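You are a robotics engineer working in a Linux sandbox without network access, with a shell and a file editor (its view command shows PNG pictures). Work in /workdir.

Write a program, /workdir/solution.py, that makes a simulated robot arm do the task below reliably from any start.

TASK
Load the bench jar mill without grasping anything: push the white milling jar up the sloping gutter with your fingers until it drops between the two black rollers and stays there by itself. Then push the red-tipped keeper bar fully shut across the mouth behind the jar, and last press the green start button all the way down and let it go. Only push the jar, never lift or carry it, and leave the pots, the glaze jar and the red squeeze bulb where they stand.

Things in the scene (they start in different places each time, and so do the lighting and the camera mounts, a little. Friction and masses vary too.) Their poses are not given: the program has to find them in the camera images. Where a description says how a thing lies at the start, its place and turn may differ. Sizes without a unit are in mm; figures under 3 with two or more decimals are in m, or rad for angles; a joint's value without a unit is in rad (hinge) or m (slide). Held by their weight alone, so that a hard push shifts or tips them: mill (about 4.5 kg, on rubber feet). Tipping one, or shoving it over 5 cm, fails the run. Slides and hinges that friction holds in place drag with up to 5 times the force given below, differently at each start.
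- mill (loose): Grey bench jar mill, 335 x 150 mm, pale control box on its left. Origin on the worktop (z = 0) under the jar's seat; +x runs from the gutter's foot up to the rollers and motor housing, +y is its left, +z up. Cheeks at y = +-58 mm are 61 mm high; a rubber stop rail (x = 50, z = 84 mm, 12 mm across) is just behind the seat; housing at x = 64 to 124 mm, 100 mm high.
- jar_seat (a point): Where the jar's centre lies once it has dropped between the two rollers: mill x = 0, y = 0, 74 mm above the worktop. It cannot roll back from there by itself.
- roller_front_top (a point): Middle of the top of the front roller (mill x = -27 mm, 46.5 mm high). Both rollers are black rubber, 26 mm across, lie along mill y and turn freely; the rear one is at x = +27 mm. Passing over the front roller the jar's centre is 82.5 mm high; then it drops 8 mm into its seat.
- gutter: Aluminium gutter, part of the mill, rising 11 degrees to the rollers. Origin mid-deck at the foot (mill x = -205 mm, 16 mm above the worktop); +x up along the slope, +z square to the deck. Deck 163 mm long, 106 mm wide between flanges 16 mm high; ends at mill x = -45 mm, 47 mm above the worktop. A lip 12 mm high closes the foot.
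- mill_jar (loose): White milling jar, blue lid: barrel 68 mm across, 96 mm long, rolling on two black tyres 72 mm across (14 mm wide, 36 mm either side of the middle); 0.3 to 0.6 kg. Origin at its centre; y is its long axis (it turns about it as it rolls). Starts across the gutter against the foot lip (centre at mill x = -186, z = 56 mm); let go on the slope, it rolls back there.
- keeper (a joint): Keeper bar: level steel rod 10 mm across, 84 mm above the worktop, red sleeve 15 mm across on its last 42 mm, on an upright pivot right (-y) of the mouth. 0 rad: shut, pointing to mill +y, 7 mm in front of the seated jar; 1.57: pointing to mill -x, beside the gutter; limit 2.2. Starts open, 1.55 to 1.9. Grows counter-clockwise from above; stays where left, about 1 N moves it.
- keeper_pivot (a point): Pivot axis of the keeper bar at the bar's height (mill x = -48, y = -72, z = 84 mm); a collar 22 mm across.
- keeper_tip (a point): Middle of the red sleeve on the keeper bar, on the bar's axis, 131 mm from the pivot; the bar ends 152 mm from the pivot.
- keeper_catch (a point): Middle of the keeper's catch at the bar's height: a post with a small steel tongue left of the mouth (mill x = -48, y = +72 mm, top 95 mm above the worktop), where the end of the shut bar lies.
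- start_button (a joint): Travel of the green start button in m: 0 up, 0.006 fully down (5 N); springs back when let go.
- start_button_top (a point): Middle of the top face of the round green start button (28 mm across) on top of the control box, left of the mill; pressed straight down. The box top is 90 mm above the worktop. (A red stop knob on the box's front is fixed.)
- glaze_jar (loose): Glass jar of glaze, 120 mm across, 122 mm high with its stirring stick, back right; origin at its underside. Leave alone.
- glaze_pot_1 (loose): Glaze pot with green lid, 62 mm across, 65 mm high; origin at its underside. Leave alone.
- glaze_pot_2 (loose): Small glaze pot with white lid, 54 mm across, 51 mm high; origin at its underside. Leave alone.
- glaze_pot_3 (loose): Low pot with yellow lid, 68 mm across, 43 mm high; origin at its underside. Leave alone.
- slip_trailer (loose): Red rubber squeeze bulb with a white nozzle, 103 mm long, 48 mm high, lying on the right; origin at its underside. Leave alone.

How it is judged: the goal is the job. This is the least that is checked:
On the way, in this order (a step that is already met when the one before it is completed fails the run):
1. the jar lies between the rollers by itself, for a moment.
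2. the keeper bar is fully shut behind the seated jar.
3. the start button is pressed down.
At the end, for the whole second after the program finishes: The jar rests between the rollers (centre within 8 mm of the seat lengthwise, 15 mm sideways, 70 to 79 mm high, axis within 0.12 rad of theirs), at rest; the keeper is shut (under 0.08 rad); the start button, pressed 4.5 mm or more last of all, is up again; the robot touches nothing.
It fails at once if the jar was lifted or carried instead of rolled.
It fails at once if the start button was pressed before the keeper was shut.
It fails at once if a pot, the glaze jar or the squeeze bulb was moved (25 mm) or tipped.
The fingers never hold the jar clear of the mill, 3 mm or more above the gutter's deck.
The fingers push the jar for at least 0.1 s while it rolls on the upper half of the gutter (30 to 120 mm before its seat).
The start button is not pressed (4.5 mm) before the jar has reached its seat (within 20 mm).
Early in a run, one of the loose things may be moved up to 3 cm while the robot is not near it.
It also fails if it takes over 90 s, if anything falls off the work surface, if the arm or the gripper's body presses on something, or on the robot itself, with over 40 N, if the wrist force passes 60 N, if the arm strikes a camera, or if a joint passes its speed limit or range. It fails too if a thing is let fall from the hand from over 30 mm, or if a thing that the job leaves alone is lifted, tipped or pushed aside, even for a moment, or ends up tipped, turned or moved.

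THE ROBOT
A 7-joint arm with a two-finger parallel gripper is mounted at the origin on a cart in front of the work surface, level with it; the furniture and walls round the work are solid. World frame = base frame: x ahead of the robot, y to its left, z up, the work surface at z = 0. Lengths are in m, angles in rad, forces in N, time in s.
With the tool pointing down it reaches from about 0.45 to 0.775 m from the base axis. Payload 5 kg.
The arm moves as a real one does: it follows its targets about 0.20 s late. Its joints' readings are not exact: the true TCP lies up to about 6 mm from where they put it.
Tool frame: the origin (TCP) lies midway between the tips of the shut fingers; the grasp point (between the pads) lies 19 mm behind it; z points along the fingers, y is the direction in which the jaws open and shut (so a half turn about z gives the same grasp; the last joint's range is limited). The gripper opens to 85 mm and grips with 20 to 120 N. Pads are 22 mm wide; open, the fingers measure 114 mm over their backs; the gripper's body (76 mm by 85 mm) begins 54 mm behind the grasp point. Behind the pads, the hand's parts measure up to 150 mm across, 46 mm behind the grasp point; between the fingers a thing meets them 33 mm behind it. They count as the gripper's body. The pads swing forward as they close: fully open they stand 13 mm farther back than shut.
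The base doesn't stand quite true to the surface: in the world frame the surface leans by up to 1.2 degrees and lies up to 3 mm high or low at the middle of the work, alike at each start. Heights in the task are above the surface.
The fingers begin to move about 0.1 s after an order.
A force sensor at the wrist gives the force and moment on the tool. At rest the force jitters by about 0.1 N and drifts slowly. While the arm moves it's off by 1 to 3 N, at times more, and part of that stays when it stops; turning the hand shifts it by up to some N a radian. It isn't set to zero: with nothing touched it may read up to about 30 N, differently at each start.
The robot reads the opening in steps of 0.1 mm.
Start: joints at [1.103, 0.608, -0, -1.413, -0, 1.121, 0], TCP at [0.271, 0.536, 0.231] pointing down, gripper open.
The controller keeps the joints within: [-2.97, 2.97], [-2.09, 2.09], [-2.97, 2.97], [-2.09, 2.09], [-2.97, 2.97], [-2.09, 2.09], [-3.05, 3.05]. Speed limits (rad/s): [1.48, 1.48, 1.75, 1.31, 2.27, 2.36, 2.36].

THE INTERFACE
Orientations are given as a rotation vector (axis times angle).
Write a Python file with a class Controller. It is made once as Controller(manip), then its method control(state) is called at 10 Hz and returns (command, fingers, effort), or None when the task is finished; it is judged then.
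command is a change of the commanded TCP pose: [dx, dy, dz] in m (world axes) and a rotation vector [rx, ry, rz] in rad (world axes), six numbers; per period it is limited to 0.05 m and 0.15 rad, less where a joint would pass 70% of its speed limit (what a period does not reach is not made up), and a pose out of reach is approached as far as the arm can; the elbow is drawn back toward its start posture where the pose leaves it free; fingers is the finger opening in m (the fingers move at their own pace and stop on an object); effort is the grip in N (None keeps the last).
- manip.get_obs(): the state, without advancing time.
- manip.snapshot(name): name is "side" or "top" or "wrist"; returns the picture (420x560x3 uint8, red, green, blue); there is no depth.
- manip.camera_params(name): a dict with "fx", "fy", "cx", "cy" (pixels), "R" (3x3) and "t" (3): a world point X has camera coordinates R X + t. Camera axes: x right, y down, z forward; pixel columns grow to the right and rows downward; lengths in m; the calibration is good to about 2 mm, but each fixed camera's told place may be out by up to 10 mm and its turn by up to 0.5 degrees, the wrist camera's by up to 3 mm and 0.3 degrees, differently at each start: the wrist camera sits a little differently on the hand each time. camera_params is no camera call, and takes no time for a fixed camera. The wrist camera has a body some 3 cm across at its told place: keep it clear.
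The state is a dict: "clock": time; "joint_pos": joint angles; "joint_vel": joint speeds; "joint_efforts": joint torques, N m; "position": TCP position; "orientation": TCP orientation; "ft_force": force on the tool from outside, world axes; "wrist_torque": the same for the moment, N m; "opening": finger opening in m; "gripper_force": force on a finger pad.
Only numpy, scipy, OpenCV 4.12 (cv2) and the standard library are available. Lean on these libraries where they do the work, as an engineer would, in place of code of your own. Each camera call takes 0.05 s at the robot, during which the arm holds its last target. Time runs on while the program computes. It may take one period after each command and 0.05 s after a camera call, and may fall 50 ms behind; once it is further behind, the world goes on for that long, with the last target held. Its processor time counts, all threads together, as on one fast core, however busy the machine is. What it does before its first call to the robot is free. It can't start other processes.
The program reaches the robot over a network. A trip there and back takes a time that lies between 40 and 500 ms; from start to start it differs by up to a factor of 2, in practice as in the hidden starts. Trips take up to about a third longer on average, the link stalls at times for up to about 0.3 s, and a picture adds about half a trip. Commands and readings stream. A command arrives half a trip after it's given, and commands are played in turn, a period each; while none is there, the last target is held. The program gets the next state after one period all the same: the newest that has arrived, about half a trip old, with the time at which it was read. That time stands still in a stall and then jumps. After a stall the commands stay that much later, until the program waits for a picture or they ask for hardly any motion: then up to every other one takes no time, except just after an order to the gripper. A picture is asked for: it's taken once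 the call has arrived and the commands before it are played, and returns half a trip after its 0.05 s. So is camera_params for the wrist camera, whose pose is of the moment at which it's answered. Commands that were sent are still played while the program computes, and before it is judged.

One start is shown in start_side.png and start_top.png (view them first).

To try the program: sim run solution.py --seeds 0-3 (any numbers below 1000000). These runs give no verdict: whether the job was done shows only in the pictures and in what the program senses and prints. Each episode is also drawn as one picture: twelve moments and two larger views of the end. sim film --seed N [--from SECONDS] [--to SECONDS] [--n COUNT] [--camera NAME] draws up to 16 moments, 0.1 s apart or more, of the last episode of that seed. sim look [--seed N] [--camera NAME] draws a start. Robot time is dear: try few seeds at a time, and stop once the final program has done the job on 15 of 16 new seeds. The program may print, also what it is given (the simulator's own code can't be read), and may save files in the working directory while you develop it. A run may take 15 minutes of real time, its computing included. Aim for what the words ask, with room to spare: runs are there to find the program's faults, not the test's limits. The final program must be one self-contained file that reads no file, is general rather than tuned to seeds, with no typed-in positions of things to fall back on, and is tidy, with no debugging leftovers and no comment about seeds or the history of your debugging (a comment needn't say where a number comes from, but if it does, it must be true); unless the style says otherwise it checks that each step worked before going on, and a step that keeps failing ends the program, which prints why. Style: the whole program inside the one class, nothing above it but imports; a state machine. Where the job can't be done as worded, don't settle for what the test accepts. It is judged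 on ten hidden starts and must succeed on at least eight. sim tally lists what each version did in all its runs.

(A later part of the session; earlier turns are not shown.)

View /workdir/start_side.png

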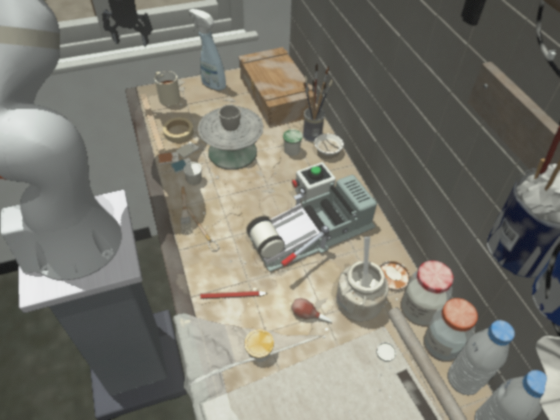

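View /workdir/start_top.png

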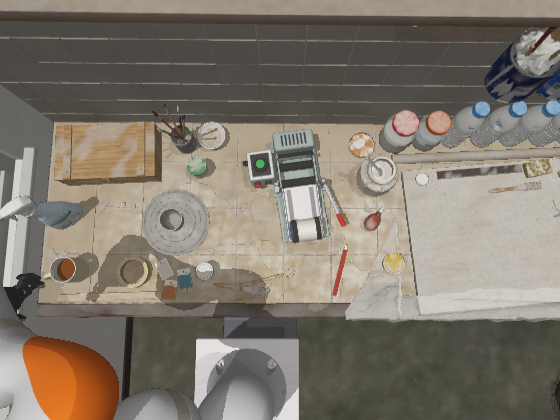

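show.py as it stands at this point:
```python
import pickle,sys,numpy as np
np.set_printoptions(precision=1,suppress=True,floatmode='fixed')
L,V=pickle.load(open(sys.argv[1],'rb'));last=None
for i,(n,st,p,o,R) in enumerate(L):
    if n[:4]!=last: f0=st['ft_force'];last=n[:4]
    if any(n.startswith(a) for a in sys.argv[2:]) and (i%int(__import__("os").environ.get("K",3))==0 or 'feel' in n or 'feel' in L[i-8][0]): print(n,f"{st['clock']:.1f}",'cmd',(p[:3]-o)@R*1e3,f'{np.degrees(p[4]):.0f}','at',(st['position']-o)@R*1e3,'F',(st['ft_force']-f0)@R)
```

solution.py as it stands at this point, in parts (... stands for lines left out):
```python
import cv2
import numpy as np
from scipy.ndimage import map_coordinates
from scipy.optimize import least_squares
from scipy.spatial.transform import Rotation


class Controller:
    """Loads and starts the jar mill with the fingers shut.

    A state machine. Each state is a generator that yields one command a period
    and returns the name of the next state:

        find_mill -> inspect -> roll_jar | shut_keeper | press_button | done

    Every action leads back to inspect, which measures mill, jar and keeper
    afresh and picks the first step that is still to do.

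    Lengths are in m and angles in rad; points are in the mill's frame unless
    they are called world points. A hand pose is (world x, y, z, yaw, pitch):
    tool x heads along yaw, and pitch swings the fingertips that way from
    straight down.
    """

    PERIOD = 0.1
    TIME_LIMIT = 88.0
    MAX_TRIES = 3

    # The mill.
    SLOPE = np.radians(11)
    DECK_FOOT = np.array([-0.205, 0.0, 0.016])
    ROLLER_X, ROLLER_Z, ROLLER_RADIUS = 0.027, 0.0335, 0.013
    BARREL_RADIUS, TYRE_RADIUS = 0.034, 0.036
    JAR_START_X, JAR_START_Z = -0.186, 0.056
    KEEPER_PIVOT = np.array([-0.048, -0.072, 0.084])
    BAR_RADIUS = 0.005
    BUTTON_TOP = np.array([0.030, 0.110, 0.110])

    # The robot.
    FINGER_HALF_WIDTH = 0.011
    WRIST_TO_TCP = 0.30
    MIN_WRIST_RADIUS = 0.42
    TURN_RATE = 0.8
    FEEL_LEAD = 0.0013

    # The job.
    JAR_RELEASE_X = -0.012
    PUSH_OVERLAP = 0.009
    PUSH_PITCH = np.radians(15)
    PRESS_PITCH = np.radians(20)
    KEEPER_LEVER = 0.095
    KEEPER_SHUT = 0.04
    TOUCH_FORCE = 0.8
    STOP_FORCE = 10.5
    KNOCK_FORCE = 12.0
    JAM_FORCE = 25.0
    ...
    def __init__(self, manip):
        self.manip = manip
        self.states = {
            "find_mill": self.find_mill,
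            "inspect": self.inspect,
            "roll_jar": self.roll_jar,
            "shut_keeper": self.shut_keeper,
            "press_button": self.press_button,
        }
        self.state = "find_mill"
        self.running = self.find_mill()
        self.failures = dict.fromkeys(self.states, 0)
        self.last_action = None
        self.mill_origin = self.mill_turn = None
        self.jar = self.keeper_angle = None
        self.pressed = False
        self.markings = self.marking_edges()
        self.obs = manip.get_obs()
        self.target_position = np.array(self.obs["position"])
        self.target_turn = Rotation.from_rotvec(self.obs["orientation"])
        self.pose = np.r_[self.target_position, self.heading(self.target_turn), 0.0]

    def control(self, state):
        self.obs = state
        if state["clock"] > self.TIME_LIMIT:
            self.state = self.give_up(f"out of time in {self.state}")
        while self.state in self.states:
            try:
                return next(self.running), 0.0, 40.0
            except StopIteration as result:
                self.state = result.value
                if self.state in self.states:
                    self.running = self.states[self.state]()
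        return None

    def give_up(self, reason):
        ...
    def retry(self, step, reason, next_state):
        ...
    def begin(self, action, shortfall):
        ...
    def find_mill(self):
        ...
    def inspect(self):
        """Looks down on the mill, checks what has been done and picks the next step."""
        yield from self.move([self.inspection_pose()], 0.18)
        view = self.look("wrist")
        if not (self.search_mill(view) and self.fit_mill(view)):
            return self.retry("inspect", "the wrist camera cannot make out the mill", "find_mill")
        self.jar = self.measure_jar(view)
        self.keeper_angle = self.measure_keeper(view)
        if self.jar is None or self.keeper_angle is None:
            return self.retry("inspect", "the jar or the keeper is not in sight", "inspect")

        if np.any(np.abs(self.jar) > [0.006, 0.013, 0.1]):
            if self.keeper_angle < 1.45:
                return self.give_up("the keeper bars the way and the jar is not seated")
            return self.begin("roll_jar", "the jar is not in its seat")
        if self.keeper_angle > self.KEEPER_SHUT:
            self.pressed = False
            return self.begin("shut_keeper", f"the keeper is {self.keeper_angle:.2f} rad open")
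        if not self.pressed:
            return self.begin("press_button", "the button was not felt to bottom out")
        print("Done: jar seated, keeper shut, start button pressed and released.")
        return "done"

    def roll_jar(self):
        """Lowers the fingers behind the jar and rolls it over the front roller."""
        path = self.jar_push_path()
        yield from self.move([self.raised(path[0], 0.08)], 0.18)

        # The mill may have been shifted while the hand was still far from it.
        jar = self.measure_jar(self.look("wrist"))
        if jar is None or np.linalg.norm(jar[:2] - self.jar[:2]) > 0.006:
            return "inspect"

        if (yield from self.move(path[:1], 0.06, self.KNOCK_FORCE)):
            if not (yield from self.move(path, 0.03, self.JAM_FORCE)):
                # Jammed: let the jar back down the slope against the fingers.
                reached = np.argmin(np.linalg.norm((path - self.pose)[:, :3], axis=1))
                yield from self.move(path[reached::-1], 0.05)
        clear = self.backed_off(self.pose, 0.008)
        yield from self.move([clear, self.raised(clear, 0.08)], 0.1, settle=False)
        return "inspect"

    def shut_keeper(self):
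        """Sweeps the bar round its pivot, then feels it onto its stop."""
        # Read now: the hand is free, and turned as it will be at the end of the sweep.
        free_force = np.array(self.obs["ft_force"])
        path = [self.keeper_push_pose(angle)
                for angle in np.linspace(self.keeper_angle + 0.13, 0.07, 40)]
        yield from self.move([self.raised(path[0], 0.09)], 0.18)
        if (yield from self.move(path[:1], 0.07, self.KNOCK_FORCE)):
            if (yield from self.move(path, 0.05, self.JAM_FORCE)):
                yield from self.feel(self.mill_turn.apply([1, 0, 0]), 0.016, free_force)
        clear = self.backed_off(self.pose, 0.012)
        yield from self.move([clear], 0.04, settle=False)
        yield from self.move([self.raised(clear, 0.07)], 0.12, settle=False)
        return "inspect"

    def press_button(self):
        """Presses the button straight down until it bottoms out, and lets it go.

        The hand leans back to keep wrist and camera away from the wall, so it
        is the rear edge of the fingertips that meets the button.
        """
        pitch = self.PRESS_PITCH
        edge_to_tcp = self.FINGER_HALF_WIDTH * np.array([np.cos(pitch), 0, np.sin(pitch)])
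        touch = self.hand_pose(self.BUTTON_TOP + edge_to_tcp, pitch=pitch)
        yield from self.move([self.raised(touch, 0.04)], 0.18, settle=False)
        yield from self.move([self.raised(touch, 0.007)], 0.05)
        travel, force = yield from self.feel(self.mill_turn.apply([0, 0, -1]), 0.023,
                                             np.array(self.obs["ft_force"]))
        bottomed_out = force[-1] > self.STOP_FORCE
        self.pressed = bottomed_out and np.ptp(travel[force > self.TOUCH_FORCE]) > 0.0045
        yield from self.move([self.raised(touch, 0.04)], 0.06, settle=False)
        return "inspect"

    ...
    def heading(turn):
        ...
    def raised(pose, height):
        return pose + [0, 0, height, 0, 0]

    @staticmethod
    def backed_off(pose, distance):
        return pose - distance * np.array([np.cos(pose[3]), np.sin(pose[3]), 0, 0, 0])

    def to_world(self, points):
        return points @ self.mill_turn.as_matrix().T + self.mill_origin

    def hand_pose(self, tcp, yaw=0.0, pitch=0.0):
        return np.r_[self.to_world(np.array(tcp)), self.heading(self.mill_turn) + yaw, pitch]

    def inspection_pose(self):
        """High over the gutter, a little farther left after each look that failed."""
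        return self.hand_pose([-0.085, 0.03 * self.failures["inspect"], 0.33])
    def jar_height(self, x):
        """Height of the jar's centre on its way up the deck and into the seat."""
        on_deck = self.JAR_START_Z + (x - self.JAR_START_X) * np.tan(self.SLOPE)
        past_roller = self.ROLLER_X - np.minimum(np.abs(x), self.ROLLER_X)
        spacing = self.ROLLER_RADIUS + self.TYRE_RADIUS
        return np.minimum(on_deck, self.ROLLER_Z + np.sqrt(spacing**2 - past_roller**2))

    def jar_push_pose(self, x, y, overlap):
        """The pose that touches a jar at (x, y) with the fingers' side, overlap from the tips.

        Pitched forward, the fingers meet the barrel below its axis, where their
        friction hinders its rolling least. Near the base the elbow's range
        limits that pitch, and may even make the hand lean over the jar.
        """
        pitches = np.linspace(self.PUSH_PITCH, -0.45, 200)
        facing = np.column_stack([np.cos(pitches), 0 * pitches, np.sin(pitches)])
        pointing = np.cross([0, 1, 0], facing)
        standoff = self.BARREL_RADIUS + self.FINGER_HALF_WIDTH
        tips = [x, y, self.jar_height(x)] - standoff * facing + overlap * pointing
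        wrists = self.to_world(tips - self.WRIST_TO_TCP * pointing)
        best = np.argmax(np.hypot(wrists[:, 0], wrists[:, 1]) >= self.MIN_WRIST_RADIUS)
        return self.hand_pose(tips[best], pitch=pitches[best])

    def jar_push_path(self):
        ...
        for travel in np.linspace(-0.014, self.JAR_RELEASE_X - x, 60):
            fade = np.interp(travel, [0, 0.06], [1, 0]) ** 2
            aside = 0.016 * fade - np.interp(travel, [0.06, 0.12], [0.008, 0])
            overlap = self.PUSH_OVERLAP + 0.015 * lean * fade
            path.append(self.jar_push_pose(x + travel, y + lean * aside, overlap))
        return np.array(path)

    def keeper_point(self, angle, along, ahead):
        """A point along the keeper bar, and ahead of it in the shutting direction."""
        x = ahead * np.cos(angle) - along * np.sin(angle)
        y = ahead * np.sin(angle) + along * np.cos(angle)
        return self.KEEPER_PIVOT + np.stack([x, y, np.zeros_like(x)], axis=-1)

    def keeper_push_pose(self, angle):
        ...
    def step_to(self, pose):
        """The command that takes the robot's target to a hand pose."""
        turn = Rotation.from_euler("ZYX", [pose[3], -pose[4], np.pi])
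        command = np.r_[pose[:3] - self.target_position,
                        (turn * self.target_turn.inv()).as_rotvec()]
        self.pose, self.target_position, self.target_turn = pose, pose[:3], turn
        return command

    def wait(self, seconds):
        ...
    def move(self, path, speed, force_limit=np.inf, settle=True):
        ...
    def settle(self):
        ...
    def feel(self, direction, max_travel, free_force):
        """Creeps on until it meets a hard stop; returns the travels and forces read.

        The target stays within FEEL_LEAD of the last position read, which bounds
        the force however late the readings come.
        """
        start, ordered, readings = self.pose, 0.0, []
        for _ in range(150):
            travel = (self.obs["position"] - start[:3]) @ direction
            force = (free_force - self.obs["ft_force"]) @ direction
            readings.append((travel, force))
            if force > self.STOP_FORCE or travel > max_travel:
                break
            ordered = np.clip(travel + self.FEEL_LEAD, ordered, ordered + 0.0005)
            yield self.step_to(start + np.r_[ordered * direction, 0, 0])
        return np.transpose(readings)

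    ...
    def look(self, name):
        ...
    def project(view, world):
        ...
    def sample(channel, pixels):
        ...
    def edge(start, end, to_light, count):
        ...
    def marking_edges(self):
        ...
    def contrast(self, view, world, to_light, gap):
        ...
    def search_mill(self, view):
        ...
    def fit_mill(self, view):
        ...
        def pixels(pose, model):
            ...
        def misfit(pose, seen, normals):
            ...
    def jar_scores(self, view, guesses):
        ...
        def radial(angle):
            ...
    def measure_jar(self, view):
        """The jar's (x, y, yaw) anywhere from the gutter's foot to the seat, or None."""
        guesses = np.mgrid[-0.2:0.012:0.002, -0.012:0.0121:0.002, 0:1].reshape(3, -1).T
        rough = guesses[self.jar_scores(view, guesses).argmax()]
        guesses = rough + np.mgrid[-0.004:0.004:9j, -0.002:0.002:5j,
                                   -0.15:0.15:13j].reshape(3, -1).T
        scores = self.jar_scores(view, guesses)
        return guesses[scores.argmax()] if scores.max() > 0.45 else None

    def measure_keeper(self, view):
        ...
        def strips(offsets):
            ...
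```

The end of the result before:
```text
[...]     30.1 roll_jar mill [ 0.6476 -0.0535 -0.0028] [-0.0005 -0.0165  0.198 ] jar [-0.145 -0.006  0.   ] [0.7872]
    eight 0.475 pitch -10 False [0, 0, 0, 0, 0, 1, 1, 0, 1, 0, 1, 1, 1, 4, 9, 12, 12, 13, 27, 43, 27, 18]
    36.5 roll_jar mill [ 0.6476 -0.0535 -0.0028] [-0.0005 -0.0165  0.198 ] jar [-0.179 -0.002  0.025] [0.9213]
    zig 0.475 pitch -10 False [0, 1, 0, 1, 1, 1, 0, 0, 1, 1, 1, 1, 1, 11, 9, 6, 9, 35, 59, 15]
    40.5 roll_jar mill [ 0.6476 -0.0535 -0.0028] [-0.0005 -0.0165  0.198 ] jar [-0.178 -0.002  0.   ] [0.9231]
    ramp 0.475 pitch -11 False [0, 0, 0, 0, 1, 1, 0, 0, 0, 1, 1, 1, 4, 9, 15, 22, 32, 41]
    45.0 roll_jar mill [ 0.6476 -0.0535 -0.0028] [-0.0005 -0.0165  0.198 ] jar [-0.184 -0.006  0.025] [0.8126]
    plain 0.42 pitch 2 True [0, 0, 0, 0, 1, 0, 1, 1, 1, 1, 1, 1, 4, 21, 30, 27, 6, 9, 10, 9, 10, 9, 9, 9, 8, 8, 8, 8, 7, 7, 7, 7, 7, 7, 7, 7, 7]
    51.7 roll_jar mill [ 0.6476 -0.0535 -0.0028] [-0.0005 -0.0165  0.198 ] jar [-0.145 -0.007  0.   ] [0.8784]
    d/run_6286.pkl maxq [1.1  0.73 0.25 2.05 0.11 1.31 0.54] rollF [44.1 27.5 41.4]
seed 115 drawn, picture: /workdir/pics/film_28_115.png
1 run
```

```bash
cd /workdir; cp solution.py d/v7.py; python3 - <<'E'
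s=open('solution.py').read()
def rep(a,b):
    global s
    assert s.count(a)==1,a
    s=s.replace(a,b)
def span(a,b,t):
    global s
    s=s[:s.index(a)]+t+s[s.index(b):]
rep("Loads and starts the jar mill with the fingers shut.","Loads and starts the jar mill by pushing alone.")
rep('''A hand pose is (world x, y, z, yaw, pitch):
    tool x heads along yaw, and pitch swings the fingertips that way from
    straight down.''','''A hand pose is (world x, y, z, yaw, pitch, spin):
    yaw is the heading of the push, pitch swings the fingertips that way from
    straight down, and spin turns tool x off that heading about the hand's axis.''')
rep("    FINGER_HALF_WIDTH = 0.011\n","    FINGER_HALF_WIDTH = 0.011\n    FULL_OPENING = 0.085\n    OPEN_TIP_SETBACK = 0.013\n")
rep("    PUSH_OVERLAP = 0.009\n    PUSH_PITCH = np.radians(15)\n","")
rep("        self.pressed = False\n        self.markings","        self.pressed = False\n        self.opening = self.FULL_OPENING\n        self.markings")
rep("self.heading(self.target_turn), 0.0]","self.heading(self.target_turn), 0.0, 0.0]")
rep("next(self.running), 0.0, 40.0","next(self.running), self.opening, 40.0")
span("    def roll_jar","    def shut_keeper",'''    def roll_jar(self):
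        """Rolls the jar over the front roller with the rear finger of the open hand.

        The front finger stays clear, ahead of the jar. Pushing this way keeps
        the wrist far enough from the base for the hand to pitch forward.
        """
        self.opening = self.FULL_OPENING
        yield from self.move([self.withdrawn(self.jar_push_path()[0], 0.09)], 0.18)

        # The mill may have been shifted while the hand was still far from it.
        jar = self.measure_jar(self.look("wrist"))
        if jar is None or np.linalg.norm(jar[:2] - self.jar[:2]) > 0.01:
            return "inspect"
        self.mill_origin = self.to_world(np.r_[jar[:2] - self.jar[:2], 0])

        path = self.jar_push_path()
        if (yield from self.move([self.withdrawn(path[0], 0.06), path[0]], 0.06, self.KNOCK_FORCE)):
            if not (yield from self.move(path, 0.03, self.JAM_FORCE)):
                # Jammed: let the jar back down the slope against the finger.
                reached = np.argmin(np.linalg.norm((path - self.pose)[:, :3], axis=1))
                yield from self.move(path[reached::-1], 0.05)
        yield from self.move([self.withdrawn(self.pose, 0.08)], 0.1, settle=False)
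        return "inspect"

''')
rep('''onto its stop."""
''','''onto its stop."""
        self.opening = 0.0
''')
rep("        pitch = self.PRESS_PITCH\n","        self.opening = 0.0\n        pitch = self.PRESS_PITCH\n")
rep("[0, 0, height, 0, 0]","[0, 0, height, 0, 0, 0]")
rep('''np.sin(pose[3]), 0, 0, 0])
''','''np.sin(pose[3]), 0, 0, 0, 0])

    @staticmethod
    def tool_turn(pose):
        yaw, pitch, spin = pose[3:]
        return Rotation.from_euler("ZYZ", [yaw, -pitch, spin]) * Rotation.from_euler("x", np.pi)

    def withdrawn(self, pose, distance):
        """The pose drawn back along the fingers."""
        return pose - np.r_[self.tool_turn(pose).apply([0, 0, distance]), 0, 0, 0]
''')
rep("yaw=0.0, pitch=0.0):","yaw=0.0, pitch=0.0, spin=0.0):")
rep("+ yaw, pitch]","+ yaw, pitch, spin]")
span("    def jar_push_pose","    def keeper_point",'''    def jar_push_pose(self, centre, overlap, max_pitch):
        """The pose with the rear pad on a jar at centre, touching it overlap from the tip.

        Pitched forward, the pad meets the barrel below its axis; above the axis
        its friction could lock the jar. Near the base the elbow's range limits
        the pitch.
        """
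        pitches = np.linspace(max_pitch, -0.3, 400)
        facing = np.column_stack([np.cos(pitches), 0 * pitches, np.sin(pitches)])
        pointing = np.cross([0, 1, 0], facing)
        tcps = (centre + (self.FULL_OPENING / 2 - self.BARREL_RADIUS) * facing
                + (overlap + self.OPEN_TIP_SETBACK) * pointing)
        wrists = self.to_world(tcps - self.WRIST_TO_TCP * pointing)
        best = np.argmax(np.hypot(wrists[:, 0], wrists[:, 1]) >= self.MIN_WRIST_RADIUS)
        return self.hand_pose(tcps[best], pitch=pitches[best], spin=np.pi / 2)

    def jar_push_path(self):
        """Hand poses from just behind the jar to where it rolls on into its seat.

        The pad first rides up with the barrel, which starts it rolling, and
        pitches fully forward only once it is past the gutter's lip.
        """
        x, y, _ = self.jar
        gap = self.FULL_OPENING / 2 - self.BARREL_RADIUS
        path = []
        for travel in np.linspace(-gap, self.JAR_RELEASE_X - x, 70):
            height = self.jar_height(min(x + travel, -self.ROLLER_X))
            overlap = np.interp(travel, [-0.003, 0.008], [0.016, 0.008])
            max_pitch = np.radians(np.interp(travel, [0.0, 0.1], [10, 25]))
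            path.append(self.jar_push_pose(np.array([x + travel, y, height]), overlap, max_pitch))
        return np.array(path)

''')
rep('''Rotation.from_euler("ZYX", [pose[3], -pose[4], np.pi])''',"self.tool_turn(pose)")
rep("ordered * direction, 0, 0]","ordered * direction, 0, 0, 0]")
open('solution.py','w').write(s)
E
cat solution.py wrap.txt | sed 's/TIME_LIMIT = 88.0/TIME_LIMIT = 25/' > stress.py; for s in 115; do sim run stress.py --seeds $s; K=2 python3 show.py $(ls -t d/run*|head -1) roll | tail -46; done;  f=$(sim film --seed 115 --from 11 --to 22 --n 16 --camera wrist | grep -o '/workdir.*png'); cp $f d/a.png
```

View /workdir/d/a.png

```text
seed 115: ran (26.69 s, 0.05 s of it while the program computed)
  peaks (forces smoothed over 0.04 s; joint_speed as a share of its limit): {'wrist_N': 2.21, 'joint_speed': 0.49}
  printed:
    7.7 inspect mill [ 0.6475 -0.0535 -0.0027] [-0.0003 -0.0159  0.1978] jar [-0.185 -0.004  0.   ] [0.9752]
       keeper 1.7020000000000017
    11.1 roll_jar mill [ 0.6475 -0.0535 -0.0027] [-0.0003 -0.0159  0.1978] jar [-0.187  0.001  0.   ] [0.9465]
    Stopped: out of time in inspect.
    d/run_6286.pkl maxq [1.1  0.79 0.28 2.07 0.16 1.31 2.02] rollF [6.3 5.3 3.4]
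seed 115 drawn, picture: /workdir/pics/film_29_115.png
1 run
roll_jar 12.7 cmd [-184.2   -4.0   52.9] 10 at [-189.8   -4.9   90.8] F [-2.6 -3.2 -0.8]
roll_jar 12.9 cmd [-182.1   -4.0   39.9] 10 at [-187.9   -4.2   77.4] F [-1.9 -3.9 -0.4]
roll_jar 13.1 cmd [-180.6   -4.0   30.9] 10 at [-185.5   -4.0   61.7] F [-2.1 -3.1 -0.4]
roll_jar 13.3 cmd [-180.1   -4.0   27.5] 10 at [-183.3   -4.0   48.2] F [-2.0 -3.5 -0.3]
roll_jar 13.5 cmd [-180.1   -4.0   27.5] 10 at [-181.5   -4.0   36.4] F [-1.4 -3.0 -0.2]
roll_jar 13.7 cmd [-180.1   -4.0   27.5] 10 at [-180.5   -4.0   29.7] F [-2.2 -3.0 -1.2]
roll_jar 13.9 cmd [-180.0   -4.0   27.5] 10 at [-180.2   -4.0   27.8] F [-2.2 -3.2 -0.9]
roll_jar 14.1 cmd [-178.9   -4.0   27.7] 10 at [-180.1   -4.0   27.5] F [-2.0 -3.3 -0.4]
roll_jar 14.3 cmd [-176.9   -4.0   28.1] 10 at [-180.1   -4.0   27.5] F [-2.1 -3.3 -0.7]
roll_jar 14.5 cmd [-174.2   -4.0   29.1] 10 at [-179.5   -4.0   27.6] F [-1.9 -3.0 -0.7]
roll_jar 14.7 cmd [-171.5   -4.0   31.7] 10 at [-178.2   -4.0   27.8] F [-1.9 -3.0 -0.6]
roll_jar 14.9 cmd [-168.3   -4.0   35.0] 11 at [-175.8   -4.0   28.4] F [-1.5 -3.1 -0.8]
roll_jar 15.1 cmd [-164.3   -4.0   38.5] 11 at [-173.9   -4.0   29.6] F [-2.0 -3.2 -1.0]
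roll_jar 15.3 cmd [-158.6   -4.0   40.1] 12 at [-170.7   -4.0   32.7] F [-3.5 -3.8  0.9]
roll_jar 15.5 cmd [-152.1   -4.0   41.5] 13 at [-167.5   -4.0   35.8] F [-4.5 -3.3 -0.2]
roll_jar 15.7 cmd [-145.2   -4.0   43.0] 14 at [-162.9   -4.0   38.7] F [-4.3 -3.1 -0.1]
roll_jar 15.9 cmd [-137.8   -4.0   44.6] 15 at [-156.8   -4.0   40.4] F [-3.9 -3.2  0.4]
roll_jar 16.1 cmd [-130.1   -4.0   46.3] 16 at [-150.5   -4.0   41.8] F [-4.6 -3.1  0.2]
roll_jar 16.3 cmd [-122.0   -4.0   48.1] 17 at [-143.8   -4.0   43.3] F [-4.1 -2.9  0.1]
roll_jar 16.5 cmd [-113.7   -4.0   50.0] 18 at [-135.7   -4.0   45.1] F [-4.1 -3.1  0.0]
roll_jar 16.7 cmd [-105.3   -4.0   51.9] 20 at [-127.9   -4.0   46.8] F [-4.0 -3.2  0.2]
roll_jar 16.9 cmd [-96.7  -4.0  53.8] 21 at [-120.1   -4.0   48.5] F [-4.2 -3.2 -0.8]
roll_jar 17.1 cmd [-88.0  -4.0  55.7] 22 at [-111.8   -4.0   50.3] F [-4.3 -3.1 -0.7]
roll_jar 17.3 cmd [-79.4  -4.0  57.7] 23 at [-103.6   -4.0   52.2] F [-4.5 -2.7 -0.1]
roll_jar 17.5 cmd [-70.9  -4.0  59.6] 25 at [-94.3  -4.0  54.3] F [-4.6 -3.1 -0.4]
roll_jar 17.7 cmd [-62.5  -4.0  61.4] 25 at [-85.7  -4.0  56.2] F [-4.5 -2.9 -1.4]
roll_jar 17.9 cmd [-54.2  -4.0  63.0] 25 at [-77.4  -4.0  58.1] F [-4.1 -3.2 -1.3]
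roll_jar 18.1 cmd [-46.3  -4.0  64.5] 25 at [-68.6  -3.9  60.0] F [-5.0 -2.9 -0.9]
roll_jar 18.3 cmd [-38.7  -4.0  66.0] 25 at [-60.2  -4.0  61.7] F [-4.6 -2.8 -1.2]
roll_jar 18.5 cmd [-31.4  -4.0  67.1] 25 at [-52.1  -4.0  63.3] F [-4.5 -3.4 -0.8]
roll_jar 18.7 cmd [-24.6  -4.0  67.1] 25 at [-44.2  -4.0  64.8] F [-4.4 -3.3 -1.0]
roll_jar 18.9 cmd [-18.3  -4.0  67.1] 25 at [-37.0  -4.0  66.2] F [-4.3 -3.2 -0.6]
roll_jar 19.1 cmd [-12.6  -4.0  67.1] 25 at [-29.8  -4.0  66.9] F [-2.8 -3.2 -1.2]
roll_jar 19.3 cmd [-7.7 -4.0 67.1] 25 at [-22.8  -4.0  67.0] F [-3.3 -3.3 -1.5]
roll_jar 19.5 cmd [-3.4 -4.0 67.1] 25 at [-17.2  -4.0  67.1] F [-2.5 -2.8 -1.1]
roll_jar 19.7 cmd [-0.0 -4.0 67.1] 25 at [-11.2  -4.0  67.1] F [-1.8 -3.1 -1.3]
roll_jar 19.9 cmd [ 2.5 -4.0 67.1] 25 at [-7.0 -4.0 67.1] F [-3.3 -3.0 -1.5]
roll_jar 20.1 cmd [ 4.0 -4.0 67.1] 25 at [-2.5 -4.0 67.1] F [-3.1 -3.4 -0.9]
roll_jar 20.3 cmd [ 4.6 -4.0 67.1] 25 at [ 0.6 -4.0 67.1] F [-3.3 -3.7 -1.3]
roll_jar 20.5 cmd [ 4.6 -4.0 67.1] 25 at [ 2.8 -4.0 67.1] F [-3.0 -3.3 -1.4]
roll_jar 20.6 cmd [ 4.6 -4.0 67.1] 25 at [ 3.5 -4.0 67.1] F [-2.8 -3.3 -1.2]
roll_jar 20.9 cmd [ 3.7 -4.0 69.1] 25 at [ 4.5 -4.0 67.1] F [-2.7 -3.0 -1.3]
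roll_jar 21.1 cmd [-2.5 -4.0 82.8] 25 at [ 4.6 -4.0 67.1] F [-2.6 -2.9 -1.3]
roll_jar 21.3 cmd [-11.7  -4.0 103.6] 25 at [ 4.6 -4.0 67.1] F [-2.6 -3.1 -1.0]
roll_jar 21.5 cmd [-21.0  -4.0 124.3] 25 at [ 3.7 -4.0 68.9] F [-2.4 -3.4 -1.8]
roll_jar 21.7 cmd [-27.2  -4.0 138.0] 25 at [-0.7 -4.0 78.9] F [-3.5 -3.5 -2.3]
```

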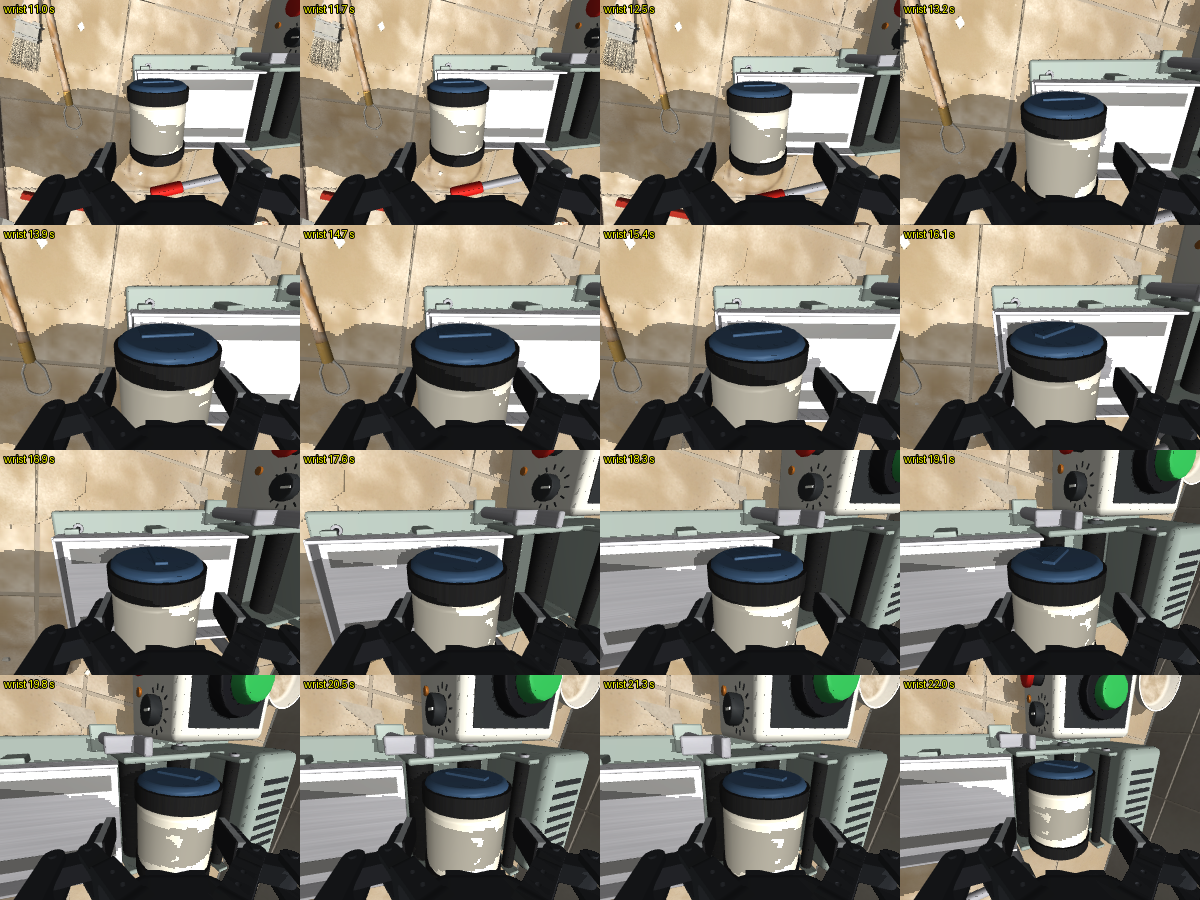

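```bash
cd /workdir; sed -i 's/self.jar\[:2\]) > 0.01:/self.jar[:2]) > 0.015:/; s/-0.012:0.0121:0.002/-0.02:0.021:0.002/' solution.py
cat solution.py wrap.txt | sed 's/TIME_LIMIT = 88.0/TIME_LIMIT = 26.5/; s/MIN_WRIST_RADIUS = 0.42/MIN_WRIST_RADIUS = 0.475/' > stress.py; sim run stress.py --seeds 115; cat solution.py wrap.txt > dbg.py; sim run dbg.py --seeds 109-110
```

```text
seed 115: ran (28.11 s, 0.1 s of it while the program computed)
  peaks (forces smoothed over 0.04 s; joint_speed as a share of its limit): {'wrist_N': 33.78, 'joint_speed': 0.46}
  printed:
    7.7 inspect mill [ 0.6475 -0.0535 -0.0027] [-0.0003 -0.0159  0.1978] jar [-0.185 -0.004  0.   ] [0.9752]
       keeper 1.7020000000000017
    12.4 roll_jar mill [ 0.6475 -0.0535 -0.0027] [-0.0003 -0.0159  0.1978] jar [-0.188  0.001  0.   ] [0.9494]
    24.1 inspect mill [ 0.6474 -0.0534 -0.0032] [-0.0003 -0.0129  0.199 ] jar [-0.185 -0.003  0.   ] [0.9758]
       keeper 1.6940000000000017
    roll_jar: the jar is not in its seat; trying again.
    Stopped: out of time in roll_jar.
    d/run_6286.pkl maxq [1.1  0.75 0.25 1.92 0.16 1.31 1.94] rollF [26.1 12.5 21.8]
seed 115 drawn, picture: /workdir/pics/film_30_115.png
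1 run
seed 109: ran (66.33 s, 0.14 s of it while the program computed)
  peaks (forces smoothed over 0.04 s; joint_speed as a share of its limit): {'wrist_N': 20.13, 'joint_speed': 0.49}
  printed:
    8.0 inspect mill [ 0.6366 -0.1341 -0.0013] [-0.0101 -0.0049 -0.0955] jar [-0.186 -0.003  0.   ] [0.9611]
       keeper 1.7300000000000018
    12.1 roll_jar mill [ 0.6366 -0.1341 -0.0013] [-0.0101 -0.0049 -0.0955] jar [-0.185  0.005  0.   ] [0.9236]
    28.9 inspect mill [ 0.6367 -0.1343 -0.0014] [-0.0101 -0.011  -0.0969] jar [ 0.    -0.004  0.   ] [0.9494]
       keeper 1.7340000000000018
       feel n 34 travel 4.4 F0 2.1 med 2.4 end 11.1 stroke 4.6
    50.4 inspect mill [ 0.6369 -0.1341 -0.0019] [-0.0116 -0.0081 -0.0955] jar [-0.001 -0.005  0.   ] [0.9565]
       keeper 0.0020000000000001406
       feel n 69 travel 12.8 F0 0.0 med 1.3 end 10.9 stroke 6.6
    64.0 inspect mill [ 0.6365 -0.1339 -0.0017] [-0.0103 -0.0037 -0.0951] jar [-0.001 -0.005  0.   ] [0.9522]
       keeper 0.0020000000000001406
    Done: jar seated, keeper shut, start button pressed and released.
    d/run_8739.pkl maxq [1.1  0.81 0.29 2.09 0.27 1.31 2.19] rollF [9.5 4.8 4.1]
seed 110: ran (62.84 s, 0.15 s of it while the program computed)
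  peaks (forces smoothed over 0.04 s; joint_speed as a share of its limit): {'wrist_N': 18.78, 'joint_speed': 0.49}
  printed:
    7.7 inspect mill [ 0.648  -0.0964  0.0006] [-0.0085 -0.0066  0.0082] jar [-0.186  0.     0.   ] [0.97]
       keeper 1.7980000000000018
    11.1 roll_jar mill [ 0.648  -0.0964  0.0006] [-0.0085 -0.0066  0.0082] jar [-0.186  0.003  0.   ] [0.9413]
    27.6 inspect mill [ 0.6478 -0.0963 -0.0005] [-0.0091 -0.003   0.0095] jar [ 0.    -0.001  0.   ] [0.9437]
       keeper 1.7980000000000018
       feel n 41 travel 6.6 F0 0.9 med 1.6 end 10.6 stroke 6.7
    48.6 inspect mill [ 0.6481 -0.0962 -0.0004] [-0.0074 -0.0061  0.0098] jar [ 0.    -0.001  0.   ] [0.9446]
       keeper 0.0020000000000001406
       feel n 59 travel 13.9 F0 0.0 med 0.4 end 11.0 stroke 6.4
    60.9 inspect mill [ 0.6478 -0.0963  0.0003] [-0.0076 -0.0067  0.0083] jar [ 0.    -0.001  0.   ] [0.9457]
       keeper -0.001999999999999863
    Done: jar seated, keeper shut, start button pressed and released.
    d/run_6221.pkl maxq [1.1  0.81 0.28 2.08 0.27 1.31 2.31] rollF [7.5 5.7 4.2]
seed 109 drawn, picture: /workdir/pics/film_32_109.png
seed 110 drawn, picture: /workdir/pics/film_32_110.png
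2 run
```

```bash
cd /workdir; python3 - <<'E'
s=open('solution.py').read()
def rep(a,b):
    global s
    assert s.count(a)==1,a
    s=s.replace(a,b)
rep('''        best = np.argmax(np.hypot(wrists[:, 0], wrists[:, 1]) >= self.MIN_WRIST_RADIUS)
''','''        room_to_withdraw = 0.06 * np.maximum(np.sin(pitches), 0)
        radii = np.hypot(wrists[:, 0], wrists[:, 1]) - room_to_withdraw
        best = np.argmax(radii >= self.MIN_WRIST_RADIUS)
''')
rep('''        The pad first rides up with the barrel, which starts it rolling, and
        pitches fully forward only once it is past the gutter's lip.
''','''        The pad first rides up with the barrel and slides a little along it, so
        that its friction cannot pin the jar at the lip. It pitches fully forward
        only once it is past the lip.
''')
rep('''            overlap = np.interp(travel, [-0.003, 0.008], [0.016, 0.008])
''','''            aside = np.interp(travel, [-0.005, 0.02, 0.08], [0.007, -0.007, 0])
            centre = np.array([x + travel, y + aside, height])
            overlap = np.interp(travel, [-0.004, 0.012], [0.016, 0.008])
''')
rep("np.array([x + travel, y, height]), overlap","centre, overlap")
open('solution.py','w').write(s)
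E
cat solution.py wrap.txt | sed 's/TIME_LIMIT = 88.0/TIME_LIMIT = 28.5/; s/MIN_WRIST_RADIUS = 0.42/MIN_WRIST_RADIUS = 0.475/' > stress.py; sim run stress.py --seeds 115;  K=2 python3 show.py $(ls -t d/run*|head -1) roll | tail -42|head -22
```

```text
seed 115: ran (30.46 s)
  peaks (forces smoothed over 0.04 s; joint_speed as a share of its limit): {'wrist_N': 6.39, 'joint_speed': 0.48}
  printed:
    7.7 inspect mill [ 0.6475 -0.0535 -0.0027] [-0.0003 -0.0159  0.1978] jar [-0.185 -0.004  0.   ] [0.9752]
       keeper 1.7020000000000017
    12.4 roll_jar mill [ 0.6475 -0.0535 -0.0027] [-0.0003 -0.0159  0.1978] jar [-0.188  0.001  0.   ] [0.9369]
    28.3 inspect mill [ 0.6473 -0.0534 -0.0031] [ 0.0008 -0.0117  0.1992] jar [ 0.    -0.005  0.   ] [0.9607]
       keeper 1.6940000000000017
    Stopped: out of time in shut_keeper.
    d/run_6286.pkl maxq [1.1  0.79 0.25 1.89 0.17 1.31 2.04] rollF [8.2 5.8 6.4]
seed 115 drawn, picture: /workdir/pics/film_33_115.png
1 run
roll_jar 15.7 cmd [-186.3    3.0   25.2] -3 at [-186.3    3.0   25.2] F [-0.9 -3.5  0.1]
roll_jar 15.9 cmd [-186.2    3.0   25.2] -3 at [-186.3    3.0   25.2] F [-0.7 -3.2  0.3]
roll_jar 16.1 cmd [-185.2    3.0   25.4] -2 at [-186.3    3.0   25.2] F [-0.8 -3.1 -0.0]
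roll_jar 16.3 cmd [-183.3    3.0   25.8] -2 at [-186.2    3.0   25.2] F [-1.1 -3.1  0.2]
roll_jar 16.5 cmd [-180.7    2.1   26.7] -1 at [-185.8    3.0   25.3] F [-0.8 -2.7  0.3]
roll_jar 16.7 cmd [-177.8    0.7   28.4] -1 at [-184.4    3.0   25.6] F [-1.3 -2.9  0.2]
roll_jar 16.9 cmd [-174.4   -1.0   30.7] 0 at [-182.1    2.6   26.2] F [-1.1 -3.3 -0.0]
roll_jar 17.1 cmd [-170.4   -3.0   33.3] 1 at [-179.6    1.6   27.4] F [-1.5 -2.8 -0.3]
roll_jar 17.3 cmd [-166.0   -5.3   36.3] 2 at [-176.6    0.1   29.4] F [-3.8 -1.7  1.5]
roll_jar 17.5 cmd [-160.8   -8.1   38.5] 3 at [-173.1   -1.7   31.6] F [-3.4 -2.0  1.8]
roll_jar 17.7 cmd [-154.7  -10.9   39.8] 4 at [-168.8   -3.9   34.5] F [-4.1 -1.9  1.9]
roll_jar 17.9 cmd [-147.5  -10.2   41.3] 5 at [-164.1   -6.4   37.2] F [-4.8 -2.4  3.0]
roll_jar 18.1 cmd [-140.0   -9.3   42.9] 6 at [-158.8   -9.1   38.8] F [-6.2 -2.2  3.0]
roll_jar 18.3 cmd [-132.1   -8.5   44.5] 7 at [-152.7  -10.2   40.2] F [-7.3 -3.0  2.8]
roll_jar 18.5 cmd [-124.0   -7.5   46.3] 8 at [-144.7   -9.7   41.9] F [-5.5 -3.2  1.4]
roll_jar 18.7 cmd [-115.6   -6.6   48.1] 10 at [-137.6   -9.0   43.4] F [-4.8 -2.9  1.7]
roll_jar 18.9 cmd [-107.1   -5.7   49.9] 11 at [-128.9   -8.1   45.2] F [-4.6 -3.1  1.0]
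roll_jar 19.1 cmd [-98.6  -4.7  51.8] 12 at [-121.7   -7.3   46.7] F [-3.9 -3.4  0.5]
roll_jar 19.3 cmd [-90.0  -4.0  53.7] 14 at [-112.3   -6.2   48.8] F [-4.2 -3.8  0.5]
roll_jar 19.5 cmd [-81.3  -4.0  55.6] 15 at [-103.7   -5.3   50.6] F [-4.2 -2.7 -0.5]
roll_jar 19.7 cmd [-72.8  -4.0  57.5] 16 at [-95.2  -4.4  52.5] F [-3.4 -3.1 -0.0]
roll_jar 19.9 cmd [-64.4  -4.0  59.4] 18 at [-86.5  -4.0  54.4] F [-3.4 -2.9 -0.3]
```

```bash
cd /workdir; awk 'length>100' solution.py; sim run solution.py --seeds 200-207 | grep -v drawn
```

```text
seed 200: ran (63.07 s, 0.06 s of it while the program computed)
  peaks (forces smoothed over 0.04 s; joint_speed as a share of its limit): {'wrist_N': 18.71, 'joint_speed': 0.49}
  printed:
    Done: jar seated, keeper shut, start button pressed and released.
seed 201: ran (62.09 s)
  peaks (forces smoothed over 0.04 s; joint_speed as a share of its limit): {'wrist_N': 19.71, 'joint_speed': 0.5}
  printed:
    Done: jar seated, keeper shut, start button pressed and released.
seed 202: ran (65.28 s)
  peaks (forces smoothed over 0.04 s; joint_speed as a share of its limit): {'wrist_N': 21.14, 'joint_speed': 0.5}
  printed:
    Done: jar seated, keeper shut, start button pressed and released.
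seed 203: ran (65.23 s, 0.05 s of it while the program computed)
  peaks (forces smoothed over 0.04 s; joint_speed as a share of its limit): {'wrist_N': 20.84, 'joint_speed': 0.48}
  printed:
    Done: jar seated, keeper shut, start button pressed and released.
seed 204: ran (63.57 s)
  peaks (forces smoothed over 0.04 s; joint_speed as a share of its limit): {'wrist_N': 19.38, 'joint_speed': 0.49}
  printed:
    Done: jar seated, keeper shut, start button pressed and released.
seed 205: ran (63.2 s, 0.06 s of it while the program computed)
  peaks (forces smoothed over 0.04 s; joint_speed as a share of its limit): {'wrist_N': 18.31, 'joint_speed': 0.49}
  printed:
    Done: jar seated, keeper shut, start button pressed and released.
seed 206: ran (64.29 s, 0.05 s of it while the program computed)
  peaks (forces smoothed over 0.04 s; joint_speed as a share of its limit): {'wrist_N': 18.93, 'joint_speed': 0.51}
  printed:
    Done: jar seated, keeper shut, start button pressed and released.
seed 207: ran (61.71 s)
  peaks (forces smoothed over 0.04 s; joint_speed as a share of its limit): {'wrist_N': 18.88, 'joint_speed': 0.48}
  printed:
    Done: jar seated, keeper shut, start button pressed and released.
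8 run
```

```bash
cd /workdir; sim run solution.py --seeds 208-215 | grep -v drawn; sim tally|tail -3; python3 -c "
import cv2,glob,numpy as np
F=[cv2.imread(glob.glob(f'pics/film_*_{s}.png')[0]) for s in range(200,216)]
im=[cv2.resize(f[675:,:600],(480,360)) for f in F]
cv2.imwrite('d/a.png',np.vstack([np.hstack(im[i:i+4]) for i in range(0,16,4)]))"
```

View /workdir/d/a.png

```text
seed 208: ran (67.12 s, 0.15 s of it while the program computed)
  peaks (forces smoothed over 0.04 s; joint_speed as a share of its limit): {'wrist_N': 20.8, 'joint_speed': 0.51}
  printed:
    Done: jar seated, keeper shut, start button pressed and released.
seed 209: ran (65.88 s, 0.15 s of it while the program computed)
  peaks (forces smoothed over 0.04 s; joint_speed as a share of its limit): {'wrist_N': 18.54, 'joint_speed': 0.5}
  printed:
    Done: jar seated, keeper shut, start button pressed and released.
seed 210: ran (63.42 s, 0.22 s of it while the program computed)
  peaks (forces smoothed over 0.04 s; joint_speed as a share of its limit): {'wrist_N': 20.24, 'joint_speed': 0.49}
  printed:
    Done: jar seated, keeper shut, start button pressed and released.
seed 211: ran (66.01 s, 0.15 s of it while the program computed)
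  peaks (forces smoothed over 0.04 s; joint_speed as a share of its limit): {'wrist_N': 19.8, 'joint_speed': 0.49}
  printed:
    Done: jar seated, keeper shut, start button pressed and released.
seed 212: ran (66.84 s)
  peaks (forces smoothed over 0.04 s; joint_speed as a share of its limit): {'wrist_N': 21.56, 'joint_speed': 0.5}
  printed:
    Done: jar seated, keeper shut, start button pressed and released.
seed 213: ran (61.62 s, 0.06 s of it while the program computed)
  peaks (forces smoothed over 0.04 s; joint_speed as a share of its limit): {'wrist_N': 19.19, 'joint_speed': 0.5}
  printed:
    Done: jar seated, keeper shut, start button pressed and released.
seed 214: ran (62.01 s)
  peaks (forces smoothed over 0.04 s; joint_speed as a share of its limit): {'wrist_N': 18.08, 'joint_speed': 0.5}
  printed:
    Done: jar seated, keeper shut, start button pressed and released.
seed 215: ran (66.48 s)
  peaks (forces smoothed over 0.04 s; joint_speed as a share of its limit): {'wrist_N': 19.58, 'joint_speed': 0.49}
  printed:
    Done: jar seated, keeper shut, start button pressed and released.
8 run
version 12, dbg.py: 2 runs, on seeds 109-110; peak wrist force 20 N, highest fall 0 mm, largest shift of a thing to be left alone 0 mm
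version 13, stress.py: 1 runs, on seeds 115; peak wrist force 6 N, highest fall 0 mm, largest shift of a thing to be left alone 0 mm
version 14, solution.py as it stands: 16 runs, on seeds 200-215; peak wrist force 22 N, highest fall 0 mm, largest shift of a thing to be left alone 0 mm
```

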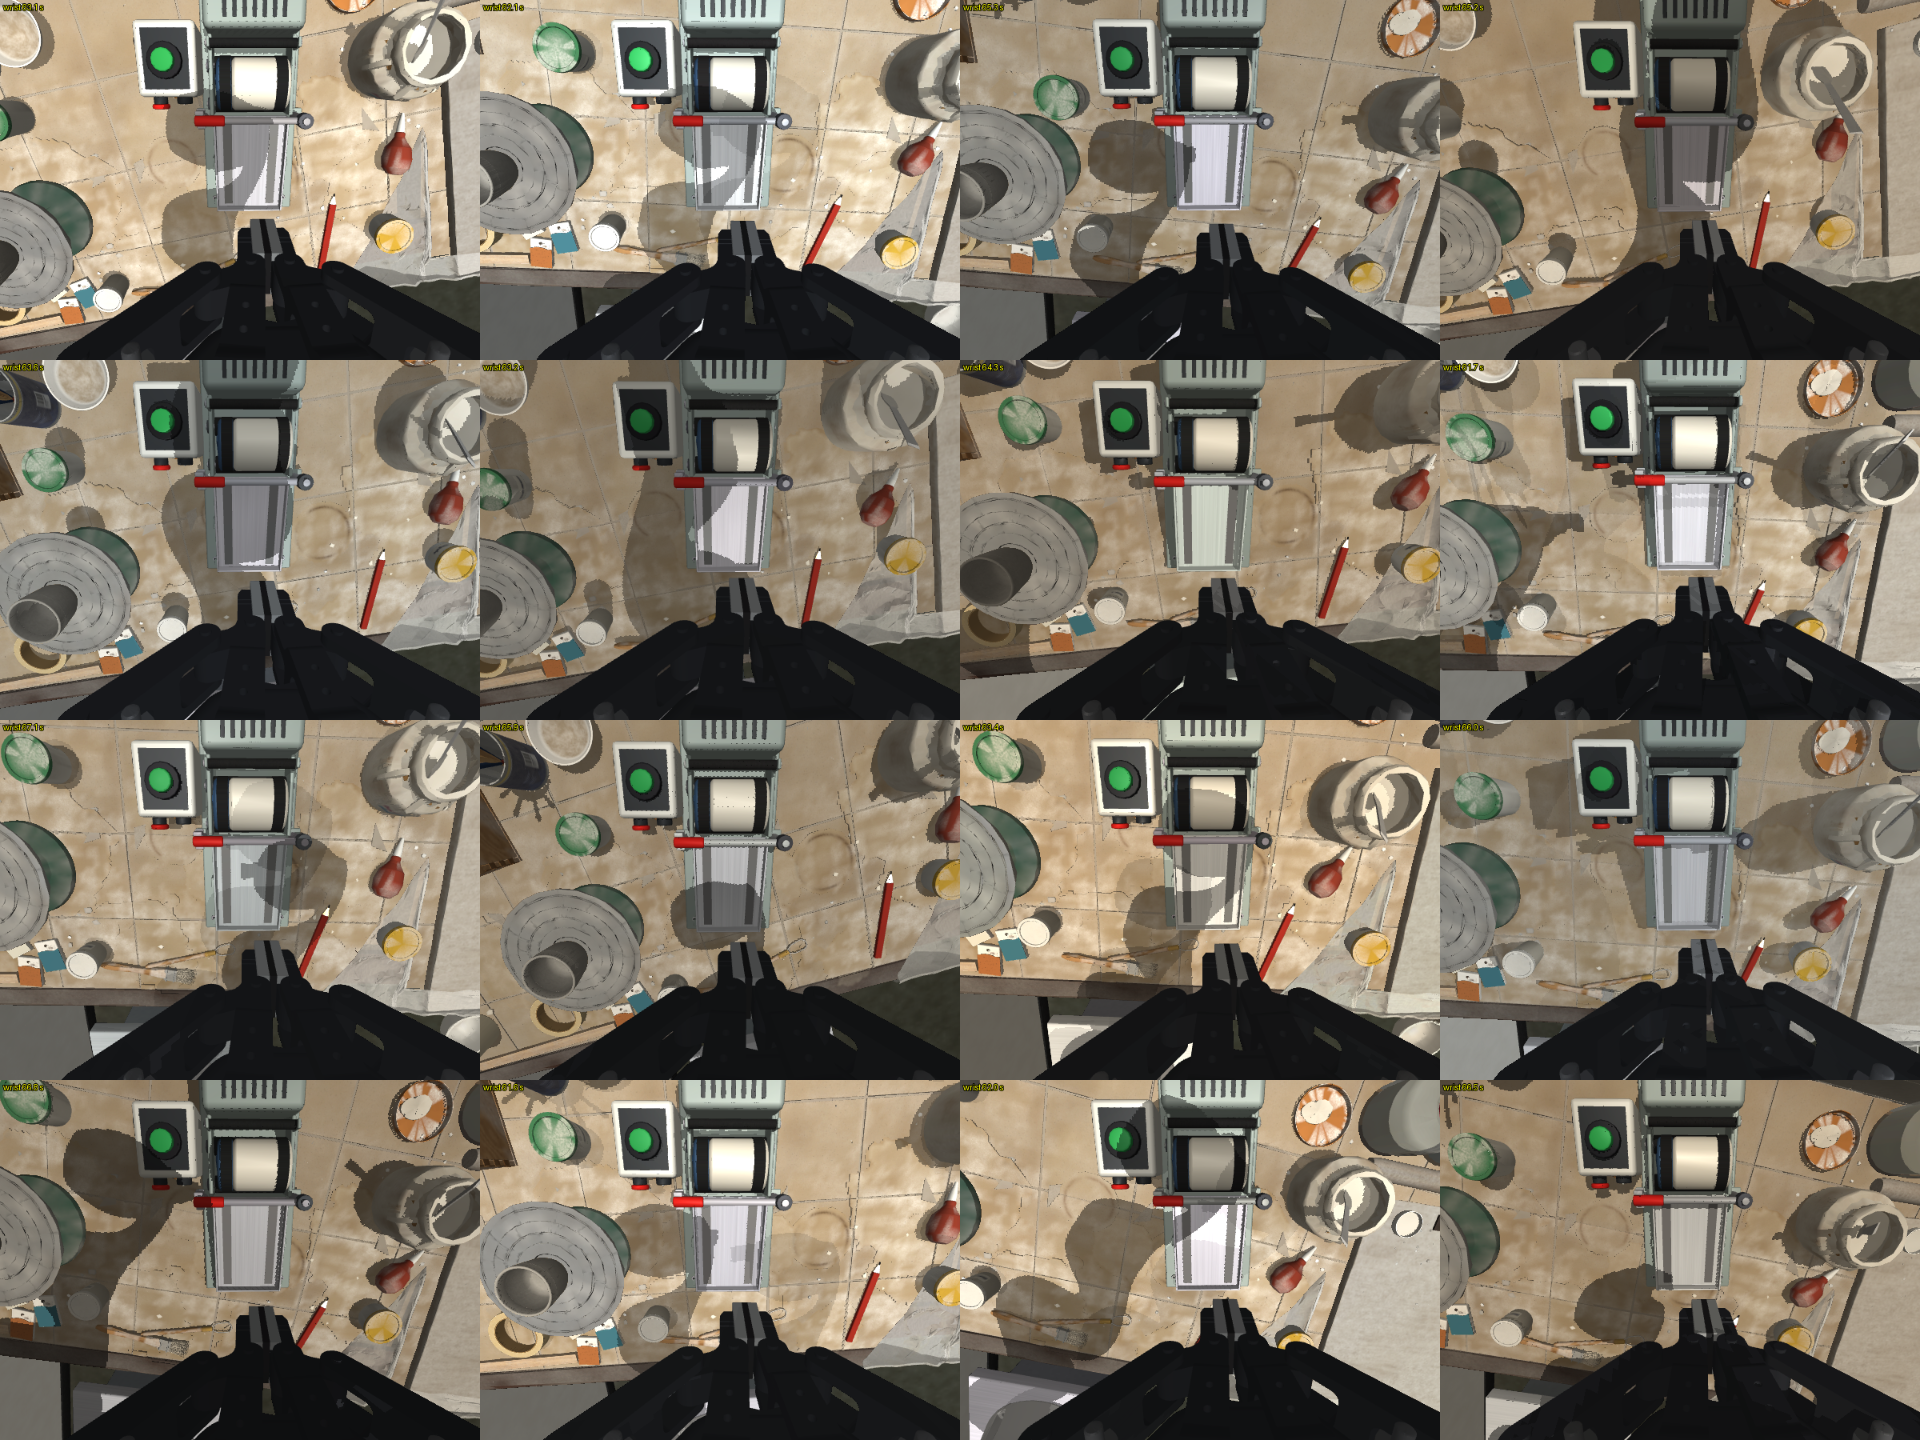

